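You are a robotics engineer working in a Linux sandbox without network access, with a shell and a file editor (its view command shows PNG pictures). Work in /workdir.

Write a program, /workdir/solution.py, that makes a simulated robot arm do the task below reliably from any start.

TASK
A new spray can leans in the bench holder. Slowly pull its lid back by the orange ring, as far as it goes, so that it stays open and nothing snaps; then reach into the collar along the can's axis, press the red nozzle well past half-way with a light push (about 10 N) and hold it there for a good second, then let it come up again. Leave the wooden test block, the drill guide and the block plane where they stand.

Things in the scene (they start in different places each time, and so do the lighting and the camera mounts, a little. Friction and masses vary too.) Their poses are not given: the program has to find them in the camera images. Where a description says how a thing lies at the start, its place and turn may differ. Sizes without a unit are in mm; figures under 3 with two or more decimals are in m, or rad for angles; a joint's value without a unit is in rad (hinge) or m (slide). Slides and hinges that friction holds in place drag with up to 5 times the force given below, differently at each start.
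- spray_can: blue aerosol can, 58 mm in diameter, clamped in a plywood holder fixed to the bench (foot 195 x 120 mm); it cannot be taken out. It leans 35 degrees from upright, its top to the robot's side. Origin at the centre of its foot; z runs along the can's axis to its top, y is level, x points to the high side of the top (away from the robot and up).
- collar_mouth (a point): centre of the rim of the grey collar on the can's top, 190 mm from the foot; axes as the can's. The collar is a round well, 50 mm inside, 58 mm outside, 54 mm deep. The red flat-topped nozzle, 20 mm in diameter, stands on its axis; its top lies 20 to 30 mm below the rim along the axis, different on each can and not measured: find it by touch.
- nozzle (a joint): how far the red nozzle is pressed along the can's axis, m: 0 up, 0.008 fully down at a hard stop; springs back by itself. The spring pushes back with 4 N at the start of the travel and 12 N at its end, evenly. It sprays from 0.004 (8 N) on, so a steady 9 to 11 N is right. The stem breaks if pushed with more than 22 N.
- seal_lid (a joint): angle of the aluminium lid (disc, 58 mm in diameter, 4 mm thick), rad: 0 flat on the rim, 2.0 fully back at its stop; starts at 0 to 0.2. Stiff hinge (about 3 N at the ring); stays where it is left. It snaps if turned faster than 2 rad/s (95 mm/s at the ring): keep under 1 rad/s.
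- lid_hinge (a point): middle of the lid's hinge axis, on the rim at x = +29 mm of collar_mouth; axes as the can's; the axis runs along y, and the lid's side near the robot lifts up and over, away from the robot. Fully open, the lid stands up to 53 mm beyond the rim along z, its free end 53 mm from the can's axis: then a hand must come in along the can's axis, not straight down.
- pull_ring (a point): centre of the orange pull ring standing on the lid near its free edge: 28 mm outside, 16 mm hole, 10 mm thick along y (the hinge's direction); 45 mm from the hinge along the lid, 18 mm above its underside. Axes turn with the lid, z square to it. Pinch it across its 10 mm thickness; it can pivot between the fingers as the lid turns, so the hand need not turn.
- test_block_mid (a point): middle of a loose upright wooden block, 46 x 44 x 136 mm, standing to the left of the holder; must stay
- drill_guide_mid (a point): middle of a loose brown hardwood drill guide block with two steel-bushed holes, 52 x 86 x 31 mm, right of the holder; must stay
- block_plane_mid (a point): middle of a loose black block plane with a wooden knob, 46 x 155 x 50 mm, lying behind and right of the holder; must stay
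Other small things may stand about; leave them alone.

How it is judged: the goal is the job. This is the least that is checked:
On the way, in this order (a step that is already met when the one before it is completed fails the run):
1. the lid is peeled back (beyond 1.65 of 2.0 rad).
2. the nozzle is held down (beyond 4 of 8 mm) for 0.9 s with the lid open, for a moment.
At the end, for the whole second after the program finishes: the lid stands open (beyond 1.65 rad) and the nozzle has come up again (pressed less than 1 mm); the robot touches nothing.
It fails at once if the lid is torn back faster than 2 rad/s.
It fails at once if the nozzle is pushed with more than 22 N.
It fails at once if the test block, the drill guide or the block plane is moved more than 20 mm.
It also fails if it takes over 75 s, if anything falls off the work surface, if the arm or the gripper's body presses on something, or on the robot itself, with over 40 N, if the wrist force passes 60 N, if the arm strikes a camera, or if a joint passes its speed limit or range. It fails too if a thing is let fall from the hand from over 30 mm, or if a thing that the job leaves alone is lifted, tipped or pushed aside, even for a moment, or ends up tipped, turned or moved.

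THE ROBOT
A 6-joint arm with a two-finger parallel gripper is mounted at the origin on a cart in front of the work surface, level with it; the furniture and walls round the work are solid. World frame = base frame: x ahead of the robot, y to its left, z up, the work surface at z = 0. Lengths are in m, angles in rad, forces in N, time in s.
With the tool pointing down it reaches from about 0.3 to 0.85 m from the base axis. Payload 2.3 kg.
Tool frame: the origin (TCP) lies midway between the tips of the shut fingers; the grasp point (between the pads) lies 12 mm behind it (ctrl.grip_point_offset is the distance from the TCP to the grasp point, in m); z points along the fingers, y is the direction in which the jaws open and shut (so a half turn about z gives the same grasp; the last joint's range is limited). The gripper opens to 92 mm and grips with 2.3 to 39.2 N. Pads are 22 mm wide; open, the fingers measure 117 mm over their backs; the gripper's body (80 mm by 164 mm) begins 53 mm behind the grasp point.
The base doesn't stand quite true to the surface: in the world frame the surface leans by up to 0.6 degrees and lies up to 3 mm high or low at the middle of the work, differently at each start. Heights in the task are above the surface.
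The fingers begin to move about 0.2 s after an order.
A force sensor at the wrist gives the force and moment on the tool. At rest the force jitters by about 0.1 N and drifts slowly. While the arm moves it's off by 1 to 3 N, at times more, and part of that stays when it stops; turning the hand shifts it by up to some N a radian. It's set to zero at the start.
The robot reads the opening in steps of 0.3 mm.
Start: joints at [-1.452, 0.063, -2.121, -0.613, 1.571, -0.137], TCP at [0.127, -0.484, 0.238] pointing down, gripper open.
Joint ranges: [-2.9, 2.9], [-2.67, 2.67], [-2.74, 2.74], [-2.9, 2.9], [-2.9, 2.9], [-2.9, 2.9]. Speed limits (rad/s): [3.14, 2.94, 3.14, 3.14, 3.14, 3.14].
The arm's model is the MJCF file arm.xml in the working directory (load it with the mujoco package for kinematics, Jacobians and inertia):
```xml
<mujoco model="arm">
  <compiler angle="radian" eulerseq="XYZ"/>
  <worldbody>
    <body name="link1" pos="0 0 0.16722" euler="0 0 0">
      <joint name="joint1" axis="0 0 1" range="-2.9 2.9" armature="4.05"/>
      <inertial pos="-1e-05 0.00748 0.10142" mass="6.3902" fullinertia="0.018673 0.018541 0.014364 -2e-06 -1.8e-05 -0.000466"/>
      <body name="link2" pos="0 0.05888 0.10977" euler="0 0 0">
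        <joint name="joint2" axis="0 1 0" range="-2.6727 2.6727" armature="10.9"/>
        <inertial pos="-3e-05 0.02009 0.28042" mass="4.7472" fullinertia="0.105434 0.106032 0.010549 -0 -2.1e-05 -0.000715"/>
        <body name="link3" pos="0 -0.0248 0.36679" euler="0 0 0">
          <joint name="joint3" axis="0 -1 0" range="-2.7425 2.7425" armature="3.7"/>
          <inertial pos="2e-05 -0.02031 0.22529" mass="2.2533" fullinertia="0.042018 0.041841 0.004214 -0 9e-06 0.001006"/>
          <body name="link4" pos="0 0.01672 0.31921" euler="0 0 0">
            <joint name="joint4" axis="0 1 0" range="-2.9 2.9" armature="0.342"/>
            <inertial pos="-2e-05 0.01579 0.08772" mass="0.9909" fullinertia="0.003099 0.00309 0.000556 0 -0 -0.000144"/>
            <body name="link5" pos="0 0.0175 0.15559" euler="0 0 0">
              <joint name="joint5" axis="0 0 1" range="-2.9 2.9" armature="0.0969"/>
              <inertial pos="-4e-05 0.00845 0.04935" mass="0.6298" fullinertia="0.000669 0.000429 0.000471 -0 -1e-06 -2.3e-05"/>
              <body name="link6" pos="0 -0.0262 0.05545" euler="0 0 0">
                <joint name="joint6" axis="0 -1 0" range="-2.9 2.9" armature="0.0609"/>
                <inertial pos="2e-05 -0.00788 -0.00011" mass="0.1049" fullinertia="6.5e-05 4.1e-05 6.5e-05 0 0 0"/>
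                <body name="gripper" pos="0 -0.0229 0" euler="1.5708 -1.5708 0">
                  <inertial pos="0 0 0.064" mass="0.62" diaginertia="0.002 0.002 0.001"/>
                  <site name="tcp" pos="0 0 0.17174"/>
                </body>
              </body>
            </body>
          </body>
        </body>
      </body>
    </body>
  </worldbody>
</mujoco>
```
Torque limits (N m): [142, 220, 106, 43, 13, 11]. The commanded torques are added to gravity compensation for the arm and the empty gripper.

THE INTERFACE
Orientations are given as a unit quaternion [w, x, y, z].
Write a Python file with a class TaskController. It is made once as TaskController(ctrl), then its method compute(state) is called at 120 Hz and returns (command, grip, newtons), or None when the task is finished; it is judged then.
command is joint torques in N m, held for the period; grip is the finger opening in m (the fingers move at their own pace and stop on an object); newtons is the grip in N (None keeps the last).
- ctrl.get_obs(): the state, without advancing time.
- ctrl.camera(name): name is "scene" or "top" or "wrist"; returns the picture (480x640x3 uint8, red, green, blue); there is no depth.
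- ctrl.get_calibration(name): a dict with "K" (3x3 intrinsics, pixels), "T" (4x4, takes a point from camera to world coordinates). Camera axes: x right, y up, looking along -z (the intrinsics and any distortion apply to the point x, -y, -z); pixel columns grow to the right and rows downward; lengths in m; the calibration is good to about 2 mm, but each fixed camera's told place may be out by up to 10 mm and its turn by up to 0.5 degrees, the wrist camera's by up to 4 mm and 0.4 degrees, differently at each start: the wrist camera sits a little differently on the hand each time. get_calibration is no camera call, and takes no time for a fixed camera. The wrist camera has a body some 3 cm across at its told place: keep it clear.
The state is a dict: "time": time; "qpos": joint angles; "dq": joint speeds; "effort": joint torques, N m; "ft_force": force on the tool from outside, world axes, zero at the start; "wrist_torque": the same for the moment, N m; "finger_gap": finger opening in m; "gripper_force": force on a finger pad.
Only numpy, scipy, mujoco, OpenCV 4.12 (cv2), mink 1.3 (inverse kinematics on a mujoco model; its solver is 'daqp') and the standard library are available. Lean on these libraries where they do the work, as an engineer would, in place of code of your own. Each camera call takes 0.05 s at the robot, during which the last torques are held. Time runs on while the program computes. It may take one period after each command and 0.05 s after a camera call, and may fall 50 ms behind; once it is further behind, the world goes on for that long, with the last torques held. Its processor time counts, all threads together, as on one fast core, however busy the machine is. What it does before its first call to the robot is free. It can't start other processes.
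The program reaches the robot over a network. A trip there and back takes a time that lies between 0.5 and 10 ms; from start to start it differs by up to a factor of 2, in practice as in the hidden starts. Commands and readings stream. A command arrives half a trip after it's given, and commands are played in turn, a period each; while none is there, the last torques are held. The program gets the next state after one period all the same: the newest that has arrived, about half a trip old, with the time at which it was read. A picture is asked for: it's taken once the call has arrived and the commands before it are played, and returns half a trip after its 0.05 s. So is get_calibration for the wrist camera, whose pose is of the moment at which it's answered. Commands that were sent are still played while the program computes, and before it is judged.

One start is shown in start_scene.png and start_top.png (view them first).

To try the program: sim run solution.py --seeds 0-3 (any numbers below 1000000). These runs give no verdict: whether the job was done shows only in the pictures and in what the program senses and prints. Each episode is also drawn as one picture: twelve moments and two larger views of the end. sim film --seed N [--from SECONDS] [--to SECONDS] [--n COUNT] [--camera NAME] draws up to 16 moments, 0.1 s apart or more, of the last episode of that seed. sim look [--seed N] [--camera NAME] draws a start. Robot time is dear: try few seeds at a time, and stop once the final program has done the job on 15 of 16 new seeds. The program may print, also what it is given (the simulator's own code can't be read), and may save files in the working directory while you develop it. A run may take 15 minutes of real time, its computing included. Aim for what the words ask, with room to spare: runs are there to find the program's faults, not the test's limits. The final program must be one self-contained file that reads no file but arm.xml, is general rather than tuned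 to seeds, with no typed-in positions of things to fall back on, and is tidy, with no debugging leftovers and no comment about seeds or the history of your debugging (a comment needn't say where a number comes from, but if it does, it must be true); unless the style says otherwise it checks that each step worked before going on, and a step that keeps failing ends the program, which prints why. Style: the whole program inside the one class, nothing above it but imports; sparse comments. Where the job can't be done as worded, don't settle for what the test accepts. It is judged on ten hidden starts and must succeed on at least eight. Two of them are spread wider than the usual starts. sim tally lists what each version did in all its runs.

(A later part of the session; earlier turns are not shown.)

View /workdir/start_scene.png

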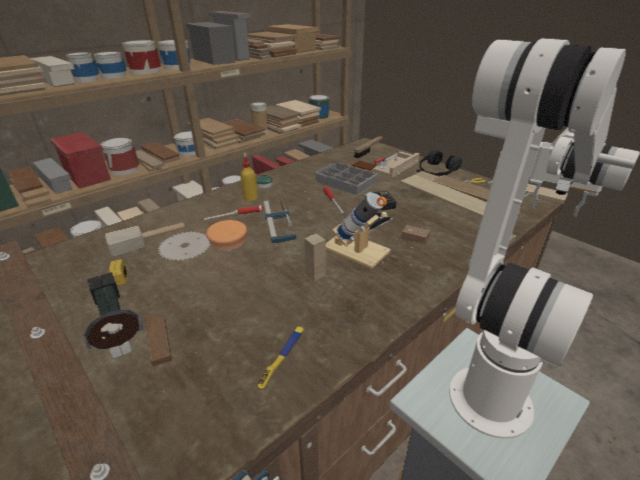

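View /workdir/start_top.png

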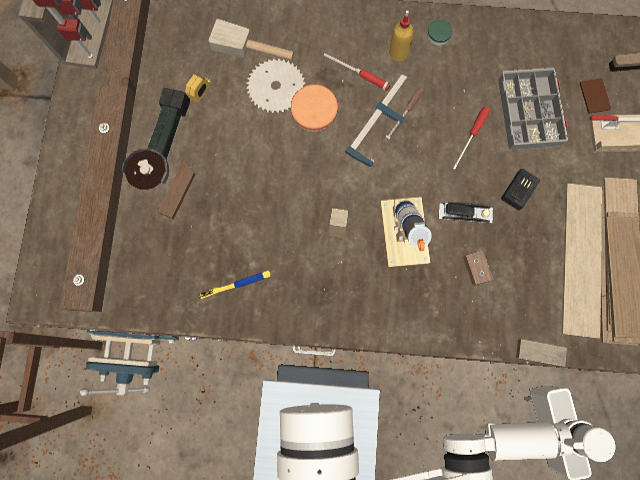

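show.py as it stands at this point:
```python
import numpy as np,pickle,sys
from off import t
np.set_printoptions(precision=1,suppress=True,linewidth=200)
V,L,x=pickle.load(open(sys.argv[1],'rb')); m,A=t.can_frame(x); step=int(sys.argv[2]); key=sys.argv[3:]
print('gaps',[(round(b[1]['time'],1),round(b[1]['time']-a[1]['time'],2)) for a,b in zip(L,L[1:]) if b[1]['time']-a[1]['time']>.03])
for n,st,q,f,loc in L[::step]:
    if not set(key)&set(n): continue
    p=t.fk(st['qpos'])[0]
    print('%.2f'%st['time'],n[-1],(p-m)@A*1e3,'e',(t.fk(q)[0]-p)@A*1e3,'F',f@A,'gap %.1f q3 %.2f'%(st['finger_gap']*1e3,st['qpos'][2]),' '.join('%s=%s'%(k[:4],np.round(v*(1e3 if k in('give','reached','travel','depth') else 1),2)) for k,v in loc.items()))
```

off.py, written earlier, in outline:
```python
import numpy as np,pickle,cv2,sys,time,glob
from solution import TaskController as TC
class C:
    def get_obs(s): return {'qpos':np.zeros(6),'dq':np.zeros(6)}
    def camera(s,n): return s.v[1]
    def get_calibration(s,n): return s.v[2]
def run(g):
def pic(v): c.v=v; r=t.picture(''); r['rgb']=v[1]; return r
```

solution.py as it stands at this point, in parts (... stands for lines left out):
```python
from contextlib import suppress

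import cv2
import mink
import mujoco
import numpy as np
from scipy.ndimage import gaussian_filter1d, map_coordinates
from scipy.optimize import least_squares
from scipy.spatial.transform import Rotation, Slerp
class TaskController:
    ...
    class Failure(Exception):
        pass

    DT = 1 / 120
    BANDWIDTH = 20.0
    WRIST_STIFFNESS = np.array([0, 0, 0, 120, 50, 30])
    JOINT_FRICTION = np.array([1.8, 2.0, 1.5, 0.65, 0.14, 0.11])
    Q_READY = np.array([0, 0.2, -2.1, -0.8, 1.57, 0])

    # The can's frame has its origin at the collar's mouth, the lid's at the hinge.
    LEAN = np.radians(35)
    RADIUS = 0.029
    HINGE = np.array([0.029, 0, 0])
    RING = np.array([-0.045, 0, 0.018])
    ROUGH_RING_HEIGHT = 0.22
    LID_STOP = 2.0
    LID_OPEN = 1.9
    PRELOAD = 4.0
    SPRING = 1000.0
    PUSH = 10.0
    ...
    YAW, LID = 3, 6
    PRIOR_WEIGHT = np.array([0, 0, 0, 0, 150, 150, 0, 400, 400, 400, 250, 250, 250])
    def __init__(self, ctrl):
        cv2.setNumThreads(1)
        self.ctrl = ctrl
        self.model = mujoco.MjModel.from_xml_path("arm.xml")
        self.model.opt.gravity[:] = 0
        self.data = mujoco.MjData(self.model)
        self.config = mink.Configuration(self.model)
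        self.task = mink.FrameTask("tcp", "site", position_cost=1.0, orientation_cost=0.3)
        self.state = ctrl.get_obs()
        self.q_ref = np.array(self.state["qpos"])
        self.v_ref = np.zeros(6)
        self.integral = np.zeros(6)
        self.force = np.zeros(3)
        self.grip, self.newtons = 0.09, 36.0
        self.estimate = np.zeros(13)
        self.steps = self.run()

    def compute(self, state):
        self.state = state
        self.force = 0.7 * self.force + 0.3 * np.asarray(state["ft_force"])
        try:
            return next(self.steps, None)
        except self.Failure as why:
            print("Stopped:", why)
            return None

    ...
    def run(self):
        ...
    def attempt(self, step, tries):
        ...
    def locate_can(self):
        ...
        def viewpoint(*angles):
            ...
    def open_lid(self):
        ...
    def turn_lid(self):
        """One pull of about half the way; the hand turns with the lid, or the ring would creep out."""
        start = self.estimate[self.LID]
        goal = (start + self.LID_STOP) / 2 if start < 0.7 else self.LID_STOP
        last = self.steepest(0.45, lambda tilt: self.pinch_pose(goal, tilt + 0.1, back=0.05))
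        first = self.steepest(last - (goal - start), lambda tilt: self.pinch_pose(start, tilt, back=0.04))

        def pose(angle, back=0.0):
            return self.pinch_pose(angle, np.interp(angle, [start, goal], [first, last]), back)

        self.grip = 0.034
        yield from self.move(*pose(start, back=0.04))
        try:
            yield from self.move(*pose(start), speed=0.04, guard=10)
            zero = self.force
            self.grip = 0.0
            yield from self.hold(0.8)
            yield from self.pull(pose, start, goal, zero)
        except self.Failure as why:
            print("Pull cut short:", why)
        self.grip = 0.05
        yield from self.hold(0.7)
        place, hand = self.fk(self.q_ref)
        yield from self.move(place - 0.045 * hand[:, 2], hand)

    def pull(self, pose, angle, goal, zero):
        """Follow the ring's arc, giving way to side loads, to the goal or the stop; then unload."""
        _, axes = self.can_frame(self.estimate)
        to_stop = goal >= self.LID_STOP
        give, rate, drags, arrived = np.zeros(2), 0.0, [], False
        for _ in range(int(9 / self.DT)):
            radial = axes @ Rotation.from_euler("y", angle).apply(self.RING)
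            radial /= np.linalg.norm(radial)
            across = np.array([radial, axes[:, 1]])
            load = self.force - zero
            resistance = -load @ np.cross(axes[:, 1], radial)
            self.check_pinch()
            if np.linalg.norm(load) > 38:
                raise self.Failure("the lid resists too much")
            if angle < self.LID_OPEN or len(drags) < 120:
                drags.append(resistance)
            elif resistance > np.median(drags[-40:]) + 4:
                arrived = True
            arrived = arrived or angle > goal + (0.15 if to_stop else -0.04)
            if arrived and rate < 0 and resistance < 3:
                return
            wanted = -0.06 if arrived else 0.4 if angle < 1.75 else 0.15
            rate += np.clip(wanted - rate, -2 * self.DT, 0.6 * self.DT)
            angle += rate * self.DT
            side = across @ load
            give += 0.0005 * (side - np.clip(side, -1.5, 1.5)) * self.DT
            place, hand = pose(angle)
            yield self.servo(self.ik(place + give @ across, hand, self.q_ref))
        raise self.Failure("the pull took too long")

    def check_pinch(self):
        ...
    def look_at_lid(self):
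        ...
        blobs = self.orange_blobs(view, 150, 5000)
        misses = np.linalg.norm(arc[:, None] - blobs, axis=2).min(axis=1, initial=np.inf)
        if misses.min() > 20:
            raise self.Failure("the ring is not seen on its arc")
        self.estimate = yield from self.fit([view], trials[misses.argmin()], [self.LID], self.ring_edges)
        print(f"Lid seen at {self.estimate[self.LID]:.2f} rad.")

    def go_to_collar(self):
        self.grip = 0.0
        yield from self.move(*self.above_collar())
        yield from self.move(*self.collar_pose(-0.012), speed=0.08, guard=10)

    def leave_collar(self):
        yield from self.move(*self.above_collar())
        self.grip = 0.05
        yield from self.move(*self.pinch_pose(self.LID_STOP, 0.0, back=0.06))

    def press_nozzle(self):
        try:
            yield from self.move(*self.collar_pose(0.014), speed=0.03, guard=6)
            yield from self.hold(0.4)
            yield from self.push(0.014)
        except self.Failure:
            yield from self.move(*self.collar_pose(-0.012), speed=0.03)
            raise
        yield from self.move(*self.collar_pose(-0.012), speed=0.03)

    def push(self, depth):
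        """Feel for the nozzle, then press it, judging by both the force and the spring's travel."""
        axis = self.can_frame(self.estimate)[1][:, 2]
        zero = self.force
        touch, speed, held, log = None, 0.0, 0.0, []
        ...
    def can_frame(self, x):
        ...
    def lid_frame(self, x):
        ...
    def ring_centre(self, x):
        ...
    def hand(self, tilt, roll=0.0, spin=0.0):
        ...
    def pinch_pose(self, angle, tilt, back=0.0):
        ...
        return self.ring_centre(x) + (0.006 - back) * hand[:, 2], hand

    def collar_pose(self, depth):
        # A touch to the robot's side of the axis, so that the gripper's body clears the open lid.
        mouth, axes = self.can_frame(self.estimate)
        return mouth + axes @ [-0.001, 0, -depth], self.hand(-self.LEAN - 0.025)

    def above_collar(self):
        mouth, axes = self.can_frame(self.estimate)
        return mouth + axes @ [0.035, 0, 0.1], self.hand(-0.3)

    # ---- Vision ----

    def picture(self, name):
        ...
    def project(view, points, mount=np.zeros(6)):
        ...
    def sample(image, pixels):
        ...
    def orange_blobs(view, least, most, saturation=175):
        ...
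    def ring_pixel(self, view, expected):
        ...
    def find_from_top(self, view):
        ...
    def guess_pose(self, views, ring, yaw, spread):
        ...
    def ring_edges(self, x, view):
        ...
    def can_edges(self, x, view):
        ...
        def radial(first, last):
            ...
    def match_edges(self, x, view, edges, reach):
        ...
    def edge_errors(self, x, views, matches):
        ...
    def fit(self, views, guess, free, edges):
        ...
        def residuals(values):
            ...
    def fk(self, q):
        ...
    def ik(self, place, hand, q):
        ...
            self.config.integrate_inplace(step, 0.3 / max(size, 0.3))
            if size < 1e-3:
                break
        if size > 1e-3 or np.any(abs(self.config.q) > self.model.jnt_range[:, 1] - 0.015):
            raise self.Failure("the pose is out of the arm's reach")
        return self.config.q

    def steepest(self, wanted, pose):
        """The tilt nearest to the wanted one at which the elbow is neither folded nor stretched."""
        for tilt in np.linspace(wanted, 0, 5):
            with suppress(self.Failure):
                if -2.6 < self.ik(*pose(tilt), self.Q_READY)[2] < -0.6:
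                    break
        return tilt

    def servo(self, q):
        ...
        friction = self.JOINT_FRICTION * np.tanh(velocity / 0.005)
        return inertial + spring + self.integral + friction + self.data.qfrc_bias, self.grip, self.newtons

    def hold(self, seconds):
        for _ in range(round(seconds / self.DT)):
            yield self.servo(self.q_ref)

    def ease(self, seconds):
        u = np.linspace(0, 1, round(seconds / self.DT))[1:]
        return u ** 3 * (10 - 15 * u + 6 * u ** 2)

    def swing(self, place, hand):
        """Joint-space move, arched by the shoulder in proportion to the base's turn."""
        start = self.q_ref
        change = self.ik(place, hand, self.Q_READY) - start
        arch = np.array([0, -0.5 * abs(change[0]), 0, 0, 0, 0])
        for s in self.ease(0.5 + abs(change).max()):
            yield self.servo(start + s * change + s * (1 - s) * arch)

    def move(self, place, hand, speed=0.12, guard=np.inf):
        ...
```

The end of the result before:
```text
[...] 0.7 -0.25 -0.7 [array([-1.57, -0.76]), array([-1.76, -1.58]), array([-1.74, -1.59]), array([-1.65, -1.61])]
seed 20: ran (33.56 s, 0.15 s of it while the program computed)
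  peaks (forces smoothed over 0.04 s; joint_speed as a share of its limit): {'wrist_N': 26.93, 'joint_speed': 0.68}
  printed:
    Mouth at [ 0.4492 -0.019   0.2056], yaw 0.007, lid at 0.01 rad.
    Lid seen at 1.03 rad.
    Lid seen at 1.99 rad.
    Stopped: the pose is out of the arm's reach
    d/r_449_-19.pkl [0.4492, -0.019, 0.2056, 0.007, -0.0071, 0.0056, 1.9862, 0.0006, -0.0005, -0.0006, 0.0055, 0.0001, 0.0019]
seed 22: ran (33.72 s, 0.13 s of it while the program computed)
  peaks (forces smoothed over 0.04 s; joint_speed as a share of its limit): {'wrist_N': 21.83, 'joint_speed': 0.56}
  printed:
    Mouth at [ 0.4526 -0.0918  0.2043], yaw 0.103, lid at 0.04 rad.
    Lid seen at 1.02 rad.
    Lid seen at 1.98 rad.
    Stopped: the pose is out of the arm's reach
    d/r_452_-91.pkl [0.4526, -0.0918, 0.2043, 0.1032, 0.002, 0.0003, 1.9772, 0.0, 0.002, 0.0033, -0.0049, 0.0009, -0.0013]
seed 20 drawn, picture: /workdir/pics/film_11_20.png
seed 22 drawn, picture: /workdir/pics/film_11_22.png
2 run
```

```bash
cd /workdir; python3 show.py d/r_449_-19.pkl 24 turn_lid | cut -c1-190; cat > reach2.py <<'E'
import numpy as np, itertools
from off import t
np.set_printoptions(precision=2)
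t.model.jnt_range[:,1]=9
box=np.array(list(itertools.product([-.04,.085],[-.082,.082],[-.065,-.17]))+[[0,0,0],[0,0,-.27]])
for x in [.38,.42,.46,.5,.53]:
  for y,yaw in [(0,0),(0,.5),(0,-.5),(.15,.5),(-.15,-.5)]:
    t.estimate[:4]=x,y,.207,yaw
    qs=[]
    for d in (-.08,.037):
        p,R=t.collar_pose(d); qs.append(t.ik(p,R*[-1,-1,1],np.array([0,.4,-1.3,2.2,-1.57,0])))
    q0=t.ik(*t.pinch_pose(2,0,.06),t.Q_READY); lo=[]; dist=[]
    for s in np.linspace(0,1,11):
        p,R=t.fk(q0+s*(qs[0]-q0)+s*(1-s)*np.array([0,-.6,1.6,0,0,0])); P=p+box@R.T; lo.append(min(P[:,2].min(),t.data.xpos[6,2]-.05))
        X=t.data.xpos; arm=np.vstack([np.linspace(X[2],X[3],20),np.linspace(X[3],X[4],20)]); dist.append(np.linalg.norm(P[:,None]-arm,axis=2).min())
    print(x,y,yaw,*qs,np.array(lo),round(min(dist),2))
E
python3 reach2.py 2>&1 | grep -v WARN
```

```text
gaps [(0.1, 0.06), (2.4, 0.07), (4.3, 0.07), (6.1, 0.07), (8.0, 0.06), (17.1, 0.07), (28.9, 0.07)]
8.68 move [-8.4 -7.2 91.4] e [ 0.4  0.1 -0.6] F [-1.1 -0.8  0.5] gap 90.1 q3 -2.60 
8.88 move [-6.8 -4.3 75. ] e [ 0.3  0.3 -1.7] F [-1.3 -0.8  1.2] gap 73.7 q3 -2.60 
9.07 move [-5.  -0.9 56.1] e [ 0.2  0.2 -1.3] F [-0.8 -0.3 -0.1] gap 47.6 q3 -2.59 
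9.28 move [-4.4  0.2 50.3] e [ 0. -0. -0.] F [-0.8 -0.6  0.2] gap 34.2 q3 -2.59 
9.47 move [-4.5  0.1 49.4] e [-0.3  0.1 -0.1] F [-0.5 -0.8  0.6] gap 34.2 q3 -2.59 
9.68 move [-6.1  0.3 45. ] e [-0.4 -0.1 -0.5] F [-0.8 -0.9  0.6] gap 33.8 q3 -2.60 
9.88 move [-9.3  0.2 36.6] e [-0.3 -0.1 -0.8] F [-0.8 -1.   0.4] gap 33.8 q3 -2.61 
10.07 move [-12.9   0.1  26.6] e [-0.3 -0.  -0.8] F [-0.8 -0.8  0.1] gap 33.8 q3 -2.62 
10.28 move [-15.9   0.   18.2] e [-0.3 -0.  -0.6] F [-0.6 -1.   0.2] gap 33.8 q3 -2.62 
10.47 move [-17.6  -0.1  13.5] e [-0.1  0.1 -0.2] F [-0.8 -1.   0.5] gap 33.8 q3 -2.63 
10.68 hold [-17.8  -0.2  12.6] e [-0.1  0.1 -0. ] F [-0.8 -0.9  0.3] gap 33.8 q3 -2.63 
10.88 hold [-17.8  -0.2  12.6] e [-0.1  0.1 -0. ] F [-0.8 -0.9  0.3] gap 33.8 q3 -2.63 
11.07 hold [-17.8  -0.1  12.6] e [-0.1  0.1 -0. ] F [-0.9 -0.8  0.4] gap 12.4 q3 -2.63 
11.28 hold [-17.8   0.3  12.6] e [-0.1 -0.3  0. ] F [-1.4  0.6  3.2] gap 9.7 q3 -2.63 
11.47 pull [-17.8   0.3  12.6] e [-0.1 -0.3  0. ] F [-1.3  0.8  3.1] gap 9.7 q3 -2.63 angl=0.01 resi=-2.55 side=[1.5 1.6] give=[0. 0.]
11.68 pull [-17.8   0.3  12.9] e [ 0.4 -0.3  0.3] F [ 1.1  0.1 -7.6] gap 9.7 q3 -2.62 angl=0.02 resi=6.42 side=[-4.8  0.9] give=[-0.3  0. ]
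11.88 pull [-17.4   0.3  14.3] e [ 0.8 -0.3  0.5] F [-0.3  0.9 -9.7] gap 9.7 q3 -2.60 angl=0.06 resi=8.76 side=[-4.6  1.6] give=[-0.6  0. ]
12.07 pull [-16.6   0.3  16.6] e [ 1.5 -0.4  0.8] F [ -1.4   0.3 -13.6] gap 9.7 q3 -2.55 angl=0.12 resi=12.42 side=[-6.1  1.1] give=[-1.  0.]
12.28 pull [-15.4   0.4  19.5] e [ 2.4 -0.4  1. ] F [ -4.5   0.6 -18. ] gap 9.7 q3 -2.50 angl=0.2 resi=17.26 side=[-6.9  1.4] give=[-1.5  0. ]
12.47 pull [-14.    0.4  22.4] e [ 3.2 -0.4  1. ] F [ -9.8   1.4 -20.8] gap 9.7 q3 -2.44 angl=0.28 resi=22.13 side=[-5.7  2.2] give=[-2.  0.]
12.68 pull [-11.9   0.4  25.5] e [ 3.3 -0.3  0.9] F [-16.5   2.2 -15.2] gap 9.7 q3 -2.37 angl=0.36 resi=21.95 side=[1.2 3. ] give=[-2.1  0.1]
12.88 pull [-8.8  0.4 28.9] e [ 2.4 -0.1  0.5] F [-20.5   2.7 -10.7] gap 9.7 q3 -2.31 angl=0.44 resi=21.83 side=[5.5 3.5] give=[-1.9  0.3]
13.07 pull [-5.1  0.5 32.1] e [1.  0.  0.3] F [-20.3   2.8  -9.2] gap 9.7 q3 -2.24 angl=0.52 resi=21.07 side=[4.8 3.6] give=[-1.5  0.5]
13.28 pull [-1.6  0.5 34.8] e [0.2 0.1 0.2] F [-19.7   1.9 -10.3] gap 9.7 q3 -2.17 angl=0.6 resi=21.5 side=[1.8 2.7] give=[-1.3  0.7]
13.47 pull [ 1.7  0.6 37. ] e [-0.1  0.1  0.2] F [-19.    0.9 -12.4] gap 9.7 q3 -2.10 angl=0.68 resi=22.0 side=[-2.   1.7] give=[-1.3  0.8]
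13.68 pull [ 4.8  0.6 38.8] e [-0.   0.1  0.2] F [-19.4   0.8 -12.8] gap 9.7 q3 -2.03 angl=0.76 resi=22.35 side=[-4.   1.6] give=[-1.4  0.8]
13.88 pull [ 7.9  0.7 40.4] e [0.2 0.1 0.1] F [-20.8   1.  -11.7] gap 9.7 q3 -1.96 angl=0.84 resi=22.85 side=[-4.2  1.8] give=[-1.7  0.8]
14.07 pull [11.1  0.7 41.6] e [0.4 0.1 0. ] F [-21.4   0.6  -9. ] gap 9.7 q3 -1.89 angl=0.92 resi=22.33 side=[-3.3  1.4] give=[-1.9  0.8]
14.28 pull [14.3  0.7 42.6] e [ 0.3  0.1 -0.1] F [-22.2   0.7  -7.2] gap 9.7 q3 -1.82 angl=0.99 resi=22.42 side=[-3.   1.5] give=[-2.1  0.8]
14.47 pull [14.9  0.7 42.8] e [-0.   0.1 -0.3] F [-20.6   0.8  -6.2] gap 9.7 q3 -1.80 angl=1.0 resi=20.65 side=[-2.5  1.6] give=[-2.2  0.8]
14.68 pull [15.   0.7 42.6] e [-0.6  0.1 -0.3] F [-19.    0.8  -1.4] gap 9.7 q3 -1.82 angl=0.99 resi=18.11 side=[2.1 1.6] give=[-2.2  0.9]
14.88 pull [15.1  0.7 42.4] e [-1.3  0.2 -0.1] F [-16.    0.7   0.6] gap 9.7 q3 -1.83 angl=0.97 resi=14.77 side=[3.6 1.5] give=[-2.1  0.9]
15.07 pull [15.1  0.7 42.3] e [-1.9  0.2  0. ] F [-11.4   0.8   0.8] gap 9.7 q3 -1.84 angl=0.96 resi=10.21 side=[3.  1.6] give=[-1.9  0.9]
15.28 pull [15.2  0.7 42.1] e [-2.5  0.2  0.1] F [-6.3  0.6  1.1] gap 9.7 q3 -1.85 angl=0.95 resi=5.08 side=[2.2 1.4] give=[-1.8  0.9]
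15.47 hold [15.2  0.7 42.1] e [-2.6  0.2  0.2] F [-2.9  0.9  1.6] gap 9.7 q3 -1.85 
15.68 hold [15.   0.7 42. ] e [-2.5  0.2  0.2] F [-0.2 -0.9  0.4] gap 20.8 q3 -1.85 
15.88 hold [14.2  0.8 42. ] e [-1.7  0.1  0.3] F [-0.1 -0.6  0.6] gap 46.2 q3 -1.86 
16.07 move [13.   1.  42.2] e [-0.5 -0.1  0.1] F [-0.1 -0.7  0.5] gap 49.9 q3 -1.86 
16.27 move [17.4  0.7 45.5] e [1.6 0.2 0.6] F [-0.4 -0.4  0.4] gap 49.9 q3 -1.84 
16.48 move [34.5  0.5 55.7] e [1.9 0.5 1. ] F [-0.4 -0.8  0.4] gap 49.9 q3 -1.77 
16.68 move [48.6  0.6 64.3] e [0.9 0.4 0.4] F [ 0.4 -0.4  0.3] gap 49.9 q3 -1.71 
17.73 move [51.1  1.3 65.7] e [-0.2 -0.3 -0. ] F [-0.2 -0.9  0.4] gap 49.9 q3 -1.71 
17.93 move [50.2  1.6 66.2] e [-0.2 -0.6  0. ] F [-0.  -0.9  0. ] gap 36.5 q3 -1.74 
18.13 move [48.   1.1 67.7] e [-0.2 -0.3  0.1] F [-0.2 -1.2  0.8] gap 34.2 q3 -1.83 
18.33 move [44.9  0.8 69.9] e [-0.3 -0.1  0.2] F [-0.  -1.1  0.3] gap 33.8 q3 -1.97 
18.53 move [40.9  0.6 72.6] e [-0.3 -0.   0.3] F [-0.1 -0.9  0.9] gap 33.8 q3 -2.13 
18.73 move [36.8  0.5 75.5] e [-0.3 -0.   0.3] F [-1.1 -1.   0.4] gap 33.8 q3 -2.29 
18.93 move [33.2  0.4 78.1] e [-0.3 -0.   0.2] F [-0.7 -0.7 -0.2] gap 33.8 q3 -2.43 
19.13 move [30.7  0.3 80. ] e [-0.2 -0.  -0. ] F [-1.1 -0.8  0.4] gap 33.8 q3 -2.52 
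19.33 move [29.4  0.2 80.9] e [-0.1 -0.  -0.1] F [-0.7 -0.9  0.1] gap 33.8 q3 -2.57 
19.53 move [29.   0.2 81.1] e [-0.  -0.  -0.1] F [-1.  -0.7  0.1] gap 33.8 q3 -2.58 
19.73 move [28.9  0.1 80.4] e [-0.   0.1 -0.2] F [-0.8 -0.7  0. ] gap 33.8 q3 -2.58 
19.93 move [27.9 -0.1 76.3] e [-0.   0.2 -0.5] F [-0.6 -0.6  0.4] gap 33.8 q3 -2.58 
20.13 move [26.   0.3 68.1] e [-0.2 -0.2 -0.8] F [-1.  -0.9  0.1] gap 33.8 q3 -2.59 
20.33 move [23.7  0.1 57.9] e [-0.3 -0.1 -0.9] F [-0.7 -0.3  0.5] gap 33.8 q3 -2.60 
20.53 move [21.5  0.  48.7] e [-0.2 -0.  -0.7] F [-0.7 -0.9 -0.1] gap 33.8 q3 -2.61 
20.73 move [20.3  0.  43.3] e [-0.1 -0.1 -0.3] F [-1.1 -1.2 -0.1] gap 33.8 q3 -2.61 
20.93 move [20.1 -0.1 42. ] e [-0.1  0.1 -0. ] F [-1.  -0.8  0.1] gap 33.8 q3 -2.61 
21.13 hold [20.1 -0.2 42. ] e [-0.1  0.1 -0. ] F [-0.9 -0.9 -0. ] gap 33.8 q3 -2.61 
21.33 hold [20.1 -0.2 42. ] e [-0.1  0.2 -0. ] F [-0.9 -0.8  0.2] gap 15.4 q3 -2.61 
21.53 hold [20.1  0.7 42. ] e [-0.1 -0.7  0. ] F [-1.9  1.8  6.7] gap 9.7 q3 -2.61 
21.73 hold [20.1  0.7 42. ] e [-0.1 -0.7  0. ] F [-1.5  2.4  6.2] gap 9.7 q3 -2.61 
21.93 pull [20.   0.7 42. ] e [ 0.4 -0.5  0.1] F [-4.2  2.7  3.1] gap 9.7 q3 -2.61 angl=1.04 resi=2.76 side=[3.4 3.5] give=[0.1 0.2]
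22.13 pull [21.2  0.7 42.3] e [ 0.7 -0.3  0.2] F [-4.6  3.3  2.6] gap 9.7 q3 -2.58 angl=1.08 resi=3.32 side=[2.9 4.1] give=[0.2 0.3]
22.33 pull [23.5  0.7 42.6] e [ 1.  -0.1  0.4] F [-6.1  3.3  2.6] gap 9.7 q3 -2.53 angl=1.14 resi=4.94 side=[2.8 4.1] give=[0.3 0.6]
22.53 pull [26.6  0.7 42.9] e [1.4 0.1 0.4] F [-7.8  3.   3.3] gap 9.7 q3 -2.45 angl=1.22 resi=6.84 side=[3.  3.9] give=[0.4 0.8]
22.73 pull [29.7  0.8 43. ] e [1.8 0.3 0.4] F [-10.9   2.7   2.8] gap 9.7 q3 -2.38 angl=1.3 resi=10.14 side=[1.7 3.5] give=[0.5 1.1]
22.93 pull [33.   0.8 42.7] e [2.  0.4 0.3] F [-13.4   2.5   4.8] gap 9.7 q3 -2.30 angl=1.38 resi=13.0 side=[2.3 3.3] give=[0.6 1.3]
23.13 pull [36.3  0.8 42.2] e [2.3 0.6 0.2] F [-16.6   1.9   7.1] gap 9.7 q3 -2.22 angl=1.46 resi=16.87 side=[2.7 2.7] give=[0.7 1.4]
23.33 pull [39.7  0.9 41.4] e [2.3 0.6 0.2] F [-19.4   0.9   5.7] gap 9.7 q3 -2.14 angl=1.54 resi=19.17 side=[-0.9  1.7] give=[0.7 1.5]
23.53 pull [43.4  0.9 40.2] e [1.8 0.5 0.1] F [-20.5  -0.4   3.6] gap 9.7 q3 -2.06 angl=1.62 resi=19.2 side=[-4.8  0.5] give=[0.6 1.5]
23.73 pull [47.1  1.  38.5] e [ 1.1  0.5 -0.2] F [-21.8  -1.1   3.7] gap 9.7 q3 -1.97 angl=1.7 resi=19.97 side=[-6.9 -0.3] give=[0.1 1.5]
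23.93 pull [50.5  1.  36.6] e [ 0.3  0.5 -0.3] F [-20.8  -1.9   5.2] gap 9.7 q3 -1.89 angl=1.77 resi=19.32 side=[-6.6 -1.1] give=[-0.4  1.5]
24.13 pull [52.1  1.  35.5] e [-0.3  0.4 -0.3] F [-19.4  -2.5   6.9] gap 9.7 q3 -1.85 angl=1.81 resi=18.94 side=[-5.  -1.7] give=[-0.8  1.5]
24.33 pull [53.4  1.  34.5] e [-0.7  0.4 -0.3] F [-18.   -2.4   9.3] gap 9.7 q3 -1.82 angl=1.84 resi=19.1 side=[-2.8 -1.6] give=[-1.1  1.5]
24.53 pull [54.4  1.1 33.7] e [-0.7  0.4 -0.2] F [-16.6  -2.5  11.2] gap 9.7 q3 -1.79 angl=1.87 resi=19.08 side=[-1.1 -1.7] give=[-1.1  1.5]
24.73 pull [55.4  1.1 32.9] e [-0.6  0.3 -0.2] F [-14.7  -3.1  13.3] gap 9.7 q3 -1.75 angl=1.9 resi=18.96 side=[ 1.1 -2.3] give=[-1.1  1.4]
24.93 pull [56.3  1.1 32. ] e [-0.6  0.3 -0.2] F [-13.4  -3.1  14. ] gap 9.7 q3 -1.72 angl=1.93 resi=18.5 side=[ 2.  -2.3] give=[-1.1  1.3]
25.13 pull [57.2  1.1 31.3] e [-0.4  0.2 -0.1] F [-12.5  -3.1  15.3] gap 9.7 q3 -1.69 angl=1.96 resi=18.82 side=[ 3.  -2.3] give=[-1.   1.2]
25.33 pull [58.   1.1 30.5] e [-0.2  0.1 -0.1] F [-11.7  -3.3  15.5] gap 9.7 q3 -1.65 angl=1.99 resi=18.46 side=[ 3.1 -2.5] give=[-0.8  1.1]
25.53 pull [58.7  1.  29.7] e [ 0.1  0.  -0.2] F [-10.8  -2.3  15.9] gap 9.7 q3 -1.63 angl=2.02 resi=18.29 side=[ 3.5 -1.4] give=[-0.7  1.1]
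25.73 pull [59.5  1.  28.7] e [ 0.3  0.  -0.2] F [-11.4  -2.2  15.4] gap 9.7 q3 -1.63 angl=2.05 resi=18.41 side=[ 2.2 -1.4] give=[-0.6  1.1]
25.93 pull [60.4  1.  27.6] e [ 0.4  0.  -0.2] F [-11.4  -2.4  15.3] gap 9.7 q3 -1.62 angl=2.08 resi=18.32 side=[ 1.6 -1.6] give=[-0.6  1.1]
26.13 pull [61.2  1.  26.4] e [ 0.5 -0.  -0.2] F [-12.3  -2.4  14.8] gap 9.7 q3 -1.62 angl=2.11 resi=18.51 side=[ 0.  -1.6] give=[-0.6  1. ]
26.33 pull [61.5  1.  26.1] e [ 0.5 -0.  -0.1] F [-16.1  -2.3  20.5] gap 9.7 q3 -1.62 angl=2.11 resi=25.39 side=[ 0.2 -1.4] give=[-0.6  1. ]
26.53 pull [61.5  1.  26.1] e [ 0.1 -0.1  0.3] F [-14.   -2.8  11.8] gap 9.7 q3 -1.62 angl=2.1 resi=17.19 side=[-3.1 -1.9] give=[-0.6  1. ]
26.73 pull [61.5  1.1 26.1] e [-0.5 -0.1  0.5] F [-13.1  -3.3   6.5] gap 9.7 q3 -1.62 angl=2.09 resi=12.54 side=[-5.6 -2.5] give=[-1.   0.9]
26.93 pull [61.4  1.1 26.2] e [-1.2 -0.3  0.6] F [-10.7  -3.6   1.7] gap 9.7 q3 -1.63 angl=2.08 resi=7.31 side=[-6.5 -2.8] give=[-1.4  0.8]
27.13 hold [61.3  1.1 26.3] e [-1.7 -0.4  0.5] F [-7.7 -3.6 -1.7] gap 9.7 q3 -1.63 
27.33 hold [61.8  1.4 26.4] e [-2.1 -0.7  0.5] F [-2.6 -2.1 -0.2] gap 11.4 q3 -1.63 
27.53 hold [62.   2.4 26.3] e [-2.4 -1.7  0.5] F [-0.2 -0.6  0.5] gap 34.8 q3 -1.63 
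27.73 hold [61.3  1.3 26.7] e [-1.6 -0.6  0.2] F [-0.2 -0.7  0.4] gap 49.6 q3 -1.63 
27.93 move [60.9  1.  27.8] e [ 0.6 -0.3  0.1] F [-0.5 -0.6  0.1] gap 49.9 q3 -1.62 
28.13 move [73.7  0.4 34.7] e [1.7 0.4 0.8] F [ 0.7 -1.3  0.2] gap 49.9 q3 -1.57 
28.33 move [91.5  0.5 44.5] e [1.5 0.3 0.7] F [ 0.5 -0.8  0.1] gap 49.9 q3 -1.49 
28.53 move [98.8  0.5 48.6] e [ 0.2  0.3 -0. ] F [-0.2 -0.7  0.4] gap 49.9 q3 -1.46 
0.38 0 0 [-0.34  0.14 -1.65  2.31 -1.77 -0.28] [-0.26  0.4  -1.61  2.08 -1.72 -0.21] [0.33 0.39 0.44 0.46 0.48 0.48 0.46 0.43 0.35 0.28 0.27] 0.12
0.38 0 0.5 [-0.65  0.37 -1.55  2.5  -2.14 -1.07] [-0.43  0.55 -1.51  2.23 -2.07 -0.82] [0.33 0.38 0.42 0.45 0.48 0.47 0.42 0.36 0.29 0.25 0.27] 0.09
0.38 0 -0.5 [ 0.07  0.27 -1.52  2.37 -1.24  0.48] [-0.05  0.47 -1.54  2.12 -1.31  0.37] [0.33 0.39 0.44 0.47 0.48 0.47 0.44 0.4  0.35 0.3  0.27] 0.12
0.38 0.15 0.5 [-0.02  0.24 -1.54  2.35 -1.87 -0.43] [ 0.1   0.49 -1.49  2.13 -1.8  -0.33] [0.33 0.39 0.43 0.46 0.48 0.49 0.47 0.42 0.34 0.27 0.27] 0.12
0.38 -0.15 -0.5 [-0.58  0.22 -1.54  2.32 -1.62 -0.06] [-0.56  0.47 -1.5   2.11 -1.61 -0.05] [0.33 0.39 0.44 0.46 0.48 0.48 0.46 0.43 0.38 0.29 0.27] 0.12
0.42 0 0 [-0.29  0.25 -1.51  2.33 -1.74 -0.23] [-0.22  0.51 -1.45  2.13 -1.7  -0.18] [0.33 0.39 0.44 0.46 0.48 0.49 0.47 0.44 0.36 0.29 0.27] 0.12
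0.42 0 0.5 [-0.56  0.45 -1.39  2.52 -2.12 -0.96] [-0.37  0.64 -1.35  2.29 -2.04 -0.77] [0.33 0.39 0.42 0.45 0.49 0.49 0.43 0.37 0.3  0.25 0.27] 0.09
0.42 0 -0.5 [ 0.06  0.37 -1.38  2.4  -1.25  0.47] [-0.05  0.57 -1.37  2.19 -1.31  0.37] [0.33 0.39 0.45 0.47 0.48 0.48 0.45 0.4  0.36 0.3  0.27] 0.12
0.42 0.15 0.5 [-0.01  0.35 -1.4   2.39 -1.87 -0.43] [ 0.09  0.59 -1.33  2.2  -1.81 -0.34] [0.33 0.39 0.44 0.46 0.49 0.49 0.48 0.42 0.35 0.28 0.27] 0.11
0.42 -0.15 -0.5 [-0.49  0.33 -1.4   2.35 -1.57  0.  ] [-0.5   0.57 -1.34  2.17 -1.57  0.  ] [0.33 0.39 0.45 0.47 0.48 0.49 0.46 0.43 0.38 0.3  0.27] 0.12
0.46 0 0 [-0.24  0.36 -1.36  2.37 -1.72 -0.2 ] [-0.2   0.61 -1.28  2.2  -1.69 -0.16] [0.33 0.39 0.45 0.47 0.49 0.49 0.47 0.45 0.37 0.29 0.27] 0.11
0.46 0 0.5 [-0.49  0.55 -1.22  2.56 -2.09 -0.89] [-0.33  0.74 -1.16  2.36 -2.03 -0.72] [0.33 0.39 0.43 0.46 0.5  0.5  0.45 0.38 0.31 0.26 0.27] 0.08
0.46 0 -0.5 [ 0.06  0.48 -1.21  2.46 -1.25  0.46] [-0.04  0.68 -1.18  2.26 -1.31  0.38] [0.33 0.39 0.45 0.48 0.49 0.48 0.45 0.41 0.36 0.3  0.27] 0.11
0.46 0.15 0.5 [-0.01  0.46 -1.24  2.44 -1.87 -0.42] [ 0.08  0.7  -1.14  2.28 -1.82 -0.35] [0.33 0.39 0.44 0.47 0.49 0.5  0.48 0.43 0.35 0.28 0.27] 0.1
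0.46 -0.15 -0.5 [-0.43  0.44 -1.24  2.4  -1.53  0.06] [-0.44  0.68 -1.15  2.24 -1.54  0.05] [0.33 0.39 0.45 0.48 0.49 0.49 0.47 0.43 0.39 0.31 0.27] 0.11
0.5 0 0 [-0.21  0.48 -1.19  2.42 -1.7  -0.17] [-0.18  0.73 -1.08  2.28 -1.68 -0.14] [0.33 0.39 0.45 0.47 0.49 0.5  0.48 0.45 0.37 0.29 0.27] 0.1
0.5 0 0.5 [-0.44  0.66 -1.02  2.62 -2.07 -0.83] [-0.3   0.85 -0.93  2.45 -2.01 -0.69] [0.33 0.39 0.43 0.47 0.5  0.51 0.46 0.39 0.32 0.26 0.27] 0.07
0.5 0 -0.5 [ 0.05  0.6  -1.02  2.53 -1.26  0.46] [-0.04  0.8  -0.97  2.36 -1.3   0.38] [0.33 0.39 0.45 0.49 0.49 0.49 0.46 0.41 0.36 0.31 0.27] 0.09
0.5 0.15 0.5 [-0.01  0.58 -1.05  2.51 -1.87 -0.42] [ 0.07  0.82 -0.92  2.38 -1.82 -0.35] [0.33 0.4  0.44 0.47 0.5  0.5  0.49 0.43 0.35 0.28 0.27] 0.09
0.5 -0.15 -0.5 [-0.38  0.56 -1.05  2.47 -1.5   0.09] [-0.4   0.8  -0.93  2.34 -1.51  0.08] [0.33 0.4  0.46 0.48 0.5  0.5  0.47 0.43 0.39 0.31 0.27] 0.1
0.53 0 0 [-0.2   0.57 -1.04  2.48 -1.69 -0.16] [-0.16  0.82 -0.9   2.36 -1.67 -0.13] [0.33 0.4  0.45 0.48 0.5  0.5  0.48 0.45 0.38 0.3  0.27] 0.09
0.53 0 0.5 [-0.4   0.75 -0.84  2.69 -2.06 -0.8 ] [-0.28  0.96 -0.72  2.55 -2.   -0.67] [0.33 0.39 0.44 0.47 0.51 0.52 0.47 0.4  0.32 0.27 0.27] 0.05
0.53 0 -0.5 [ 0.05  0.7  -0.85  2.59 -1.26  0.45] [-0.04  0.91 -0.76  2.46 -1.3   0.38] [0.33 0.39 0.46 0.49 0.5  0.49 0.46 0.42 0.37 0.31 0.27] 0.08
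0.53 0.15 0.5 [-0.01  0.68 -0.88  2.58 -1.86 -0.42] [ 0.07  0.94 -0.71  2.48 -1.82 -0.36] [0.33 0.4  0.45 0.48 0.5  0.51 0.49 0.44 0.36 0.28 0.27] 0.07
0.53 -0.15 -0.5 [-0.35  0.66 -0.89  2.53 -1.48  0.12] [-0.37  0.91 -0.73  2.44 -1.5   0.1 ] [0.33 0.4  0.46 0.49 0.5  0.5  0.47 0.44 0.39 0.31 0.27] 0.09
```

```bash
cd /workdir; python3 - <<'E'
s=open('solution.py').read()
def rep(a,b):
    global s
    assert s.count(a)==1,a
    s=s.replace(a,b)
rep("-0.8, 1.57, 0])\n","-0.8, 1.57, 0])\n    Q_FLIPPED = np.array([0, 0.4, -1.3, 2.2, -1.57, 0])\n")
rep("0.09, 36.0\n","0.09, 28.0\n        self.flipped = False\n")
rep('''            self.grip = 0.0
            yield from self.hold(0.8)
''','''            yield from self.ease_fingers(0.018, 0.004, 0.0)
''')
rep('''        self.grip = 0.05
        yield from self.hold(0.7)
''','''        gap = self.state["finger_gap"]
        yield from self.ease_fingers(gap - 0.004, gap + 0.006, 0.05)
''')
rep('''            if angle < self.LID_OPEN or len(drags) < 120:
                drags.append(resistance)
            elif resistance > np.median(drags[-40:]) + 4:
                arrived = True
            arrived = arrived or angle > goal + (0.15 if to_stop else -0.04)
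''','''            drags.append(resistance)
            at_stop = angle > self.LID_OPEN and len(drags) > 120 and resistance > drags[-45] + 4
            arrived = arrived or at_stop or angle > end
''')
rep("        to_stop = goal >= self.LID_STOP\n","        end = goal + 0.22 if goal >= self.LID_STOP else goal - 0.04\n")
a=s.index("    def go_to_collar"); b=s.index("    def press_nozzle")
s=s[:a]+'''    def go_to_collar(self):
        # Near the base the elbow cannot fold enough; the wrist then reaches back from beyond the can.
        self.flipped = not self.comfortable(*self.collar_pose(-0.012))
        self.grip = 0.0
        if self.flipped:
            yield from self.move(*self.above_lid())
            yield from self.swing(*self.above_collar())
            yield from self.hold(0.3)
        else:
            yield from self.move(*self.above_collar())
        yield from self.move(*self.collar_pose(-0.012), speed=0.08, guard=10)

    def leave_collar(self):
        yield from self.move(*self.above_collar())
        self.grip = 0.05
        travel = self.swing if self.flipped else self.move
        self.flipped = False
        yield from travel(*self.above_lid())

'''+s[b:]
rep("        return mouth + axes @ [-0.001, 0, -depth], self.hand(-self.LEAN - 0.025)\n","        hand = self.hand(-self.LEAN - 0.025, spin=np.pi if self.flipped else 0.0)\n        return mouth + axes @ [-0.001, 0, -depth], hand\n")
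rep("    def above_collar(self):\n","    def above_lid(self):\n        return self.pinch_pose(self.LID_STOP, 0.0, back=0.06)\n\n    def above_collar(self):\n        if self.flipped:\n            return self.collar_pose(-0.08)\n")
a=s.index("    def steepest"); b=s.index("    def servo")
s=s[:a]+'''    def comfortable(self, place, hand):
        """Whether the pose leaves the elbow neither folded up nor stretched out."""
        try:
            return -2.64 < self.ik(place, hand, self.Q_READY)[2] < -0.6
        except self.Failure:
            return False

    def steepest(self, wanted, pose):
        return next((tilt for tilt in np.linspace(wanted, 0, 6) if self.comfortable(*pose(tilt))), 0.0)

'''+s[b:]
rep("from contextlib import suppress\n\n","")
rep('''arched by the shoulder in proportion to the base's turn."""''','''arched upward when the base turns far or the wrist flips."""''')
rep('''self.ik(place, hand, self.Q_READY) - start
        arch = np.array([0, -0.5 * abs(change[0]), 0, 0, 0, 0])
''','''self.ik(place, hand, self.Q_FLIPPED if self.flipped else self.Q_READY) - start
        arch = np.zeros(6)
        arch[1:3] = (-0.8, 1.6) if self.flipped != (start[4] < 0) else (-0.5 * abs(change[0]), 0)
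''')
open('solution.py','w').write(s)
w=open('wrap.txt').read()
w=w.replace("    def compute(","    def press_nozzle(s):\n        yield from s.hold(.1); s.picture('wrist'); yield from super().press_nozzle()\n    def compute(")
open('wrap.txt','w').write(w)
E
cat > reach3.py <<'E'
import numpy as np, itertools
from off import t
np.set_printoptions(precision=3)
g=np.linspace
box=np.array(list(itertools.product(g(-.04,.04,5),g(-.082,.082,9),g(-.065,-.17,5)))+[[0,0,z] for z in g(0,-.06,5)]+[[.085,.016,-.14]])
for x in [.38,.44,.5]:
  for y,yaw in [(0,0),(0,.7),(0,-.7),(.15,.7),(-.15,-.7),(-.15,.3),(.15,-.3)]:
    t.estimate[:4]=x,y,.207,yaw; t.estimate[6]=2; t.flipped=False
    if t.comfortable(*t.collar_pose(-.012)): continue
    t.flipped=True; q1=t.ik(*t.above_collar(),t.Q_FLIPPED); q0=t.ik(*t.above_lid(),t.Q_READY)
    h,A=t.lid_frame(t.estimate); m,B=t.can_frame(t.estimate); a=g(0,6.3,20); c=.029*np.c_[np.cos(a),np.sin(a),0*a]; obs=np.vstack([h+(c-t.HINGE)@A.T,m+c@B.T]); d=[];lo=[]
    for s in g(0,1,41):
        p,R=t.fk(q0+s*(q1-q0)+s*(1-s)*np.array([0,-.8,1.6,0,0,0])); P=p+box@R.T; d.append(np.linalg.norm(P[:,None]-obs,axis=2).min()); lo.append(P[:,2].min())
    print(x,y,yaw,q1,round(min(d),3),np.argmin(d),round(min(d[10:]),3),round(min(lo),3))
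E
python3 reach3.py; cat solution.py wrap.txt > dev.py; sim run dev.py --seeds 20,1
```

```text
0.38 0 0 [-0.345  0.143 -1.649  2.313 -1.773 -0.281] 0.04 39 0.04 0.272
0.38 0 0.7 [-0.695  0.498 -1.467  2.619 -2.195 -1.354] 0.049 0 0.061 0.26
0.38 0 -0.7 [ 0.183  0.397 -1.414  2.463 -1.094  0.775] 0.032 38 0.032 0.272
0.38 0.15 0.7 [-0.137  0.326 -1.503  2.425 -2.027 -0.728] 0.049 0 0.054 0.272
0.38 -0.15 -0.7 [-0.425  0.263 -1.495  2.337 -1.409  0.223] 0.033 39 0.033 0.272
0.38 -0.15 0.3 [-1.003  0.539 -1.356  2.625 -2.181 -1.243] 0.049 0 0.061 0.266
0.38 0.15 -0.3 [ 0.531  0.451 -1.32   2.48  -1.117  0.722] 0.033 38 0.033 0.272
0.44 0 0 [-0.264  0.306 -1.437  2.35  -1.726 -0.214] 0.039 39 0.039 0.272
0.44 0 0.7 [-0.572  0.626 -1.198  2.675 -2.174 -1.206] 0.049 0 0.061 0.268
0.44 0 -0.7 [ 0.149  0.55  -1.171  2.538 -1.109  0.74 ] 0.034 38 0.034 0.272
0.44 0.15 0.7 [-0.109  0.488 -1.257  2.496 -2.015 -0.701] 0.049 0 0.053 0.272
0.44 -0.15 -0.7 [-0.341  0.437 -1.259  2.412 -1.361  0.293] 0.033 39 0.033 0.272
0.44 -0.15 0.3 [-0.847  0.64  -1.12   2.657 -2.143 -1.06 ] 0.049 0 0.061 0.271
0.44 0.15 -0.3 [ 0.44   0.572 -1.108  2.534 -1.159  0.633] 0.035 39 0.035 0.272
seed 20: stopped at 10.68 s: the program stopped with an error, or used up its computing time (10.68 s)
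  peaks (forces smoothed over 0.04 s; joint_speed as a share of its limit): {'wrist_N': 0.81, 'joint_speed': 0.45}
  printed:
    Traceback (most recent call last):
      File "/workdir/dev.py", line 527, in compute
        r=super().compute(st)
      File "/workdir/dev.py", line 61, in compute
        return next(self.steps, None)
      File "/workdir/dev.py", line 70, in run
        yield from self.open_lid()
      File "/workdir/dev.py", line 117, in open_lid
        yield from self.turn_lid()
      File "/workdir/dev.py", line 138, in turn_lid
        yield from self.ease_fingers(0.018, 0.004, 0.0)
                   ^^^^^^^^^^^^^^^^^
    AttributeError: 'TaskController' object has no attribute 'ease_fingers'
    Mouth at [ 0.4492 -0.019   0.2056], yaw 0.006, lid at 0.01 rad.
seed 1: stopped at 11.12 s: the program stopped with an error, or used up its computing time (11.12 s)
  peaks (forces smoothed over 0.04 s; joint_speed as a share of its limit): {'wrist_N': 0.72, 'joint_speed': 0.47}
  printed:
    Traceback (most recent call last):
      File "/workdir/dev.py", line 527, in compute
        r=super().compute(st)
      File "/workdir/dev.py", line 61, in compute
        return next(self.steps, None)
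      File "/workdir/dev.py", line 70, in run
        yield from self.open_lid()
      File "/workdir/dev.py", line 117, in open_lid
        yield from self.turn_lid()
      File "/workdir/dev.py", line 138, in turn_lid
        yield from self.ease_fingers(0.018, 0.004, 0.0)
                   ^^^^^^^^^^^^^^^^^
    AttributeError: 'TaskController' object has no attribute 'ease_fingers'
    Mouth at [0.5129 0.178  0.2049], yaw 0.313, lid at 0.09 rad.
seed 1 drawn, picture: /workdir/pics/film_13_1.png
seed 20 drawn, picture: /workdir/pics/film_13_20.png
2 run
```

```bash
cd /workdir; python3 - <<'E'
s=open('solution.py').read()
s=s.replace('''    def ease(self, seconds):''','''    def ease_fingers(self, first, last, final):
        """Creep through the openings at which the pads meet or leave the ring, not to jolt the lid."""
        for gap in np.linspace(first, last, 80):
            self.grip = max(float(gap), 0.0)
            yield self.servo(self.q_ref)
        self.grip = final
        yield from self.hold(0.5)

    def ease(self, seconds):''')
open('solution.py','w').write(s)
import re
print(set(re.findall(r'self\.(\w+)\(',s))-set(re.findall(r'def (\w+)',s)))
E
cat solution.py wrap.txt > dev.py; sim run dev.py --seeds 20,1
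```

```text
{'Failure'}
seed 20: ran (62.05 s, 0.23 s of it while the program computed)
  peaks (forces smoothed over 0.04 s; joint_speed as a share of its limit): {'wrist_N': 24.7, 'joint_speed': 0.52}
  printed:
    Mouth at [ 0.4492 -0.019   0.2056], yaw 0.006, lid at 0.01 rad.
    Lid seen at 1.02 rad.
    Lid seen at 1.98 rad.
    Trying again: the hand met something hard in the collar
    Stopped: the hand met something hard in the collar
    d/r_449_-19.pkl [0.4492, -0.019, 0.2056, 0.0065, -0.0072, 0.0064, 1.9848, 0.0007, -0.0005, -0.0006, 0.0059, 0.0006, 0.0021]
seed 1: ran (45.99 s, 0.22 s of it while the program computed)
  peaks (forces smoothed over 0.04 s; joint_speed as a share of its limit): {'wrist_N': 21.69, 'joint_speed': 0.62}
  printed:
    Mouth at [0.5129 0.178  0.2049], yaw 0.313, lid at 0.09 rad.
    Lid seen at 1.08 rad.
    Lid seen at 1.98 rad.
    Nozzle felt 20.5 mm below the rim, held 6.1 mm down with 9.6 N.
    Lid seen at 1.94 rad.
    Done.
    d/r_512_177.pkl [0.5129, 0.178, 0.2049, 0.3135, 0.0058, 0.0064, 1.9387, 0.0031, 0.0022, 0.0012, -0.0005, -0.0007, -0.0013]
seed 1 drawn, picture: /workdir/pics/film_15_1.png
seed 20 drawn, picture: /workdir/pics/film_15_20.png
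2 run
```

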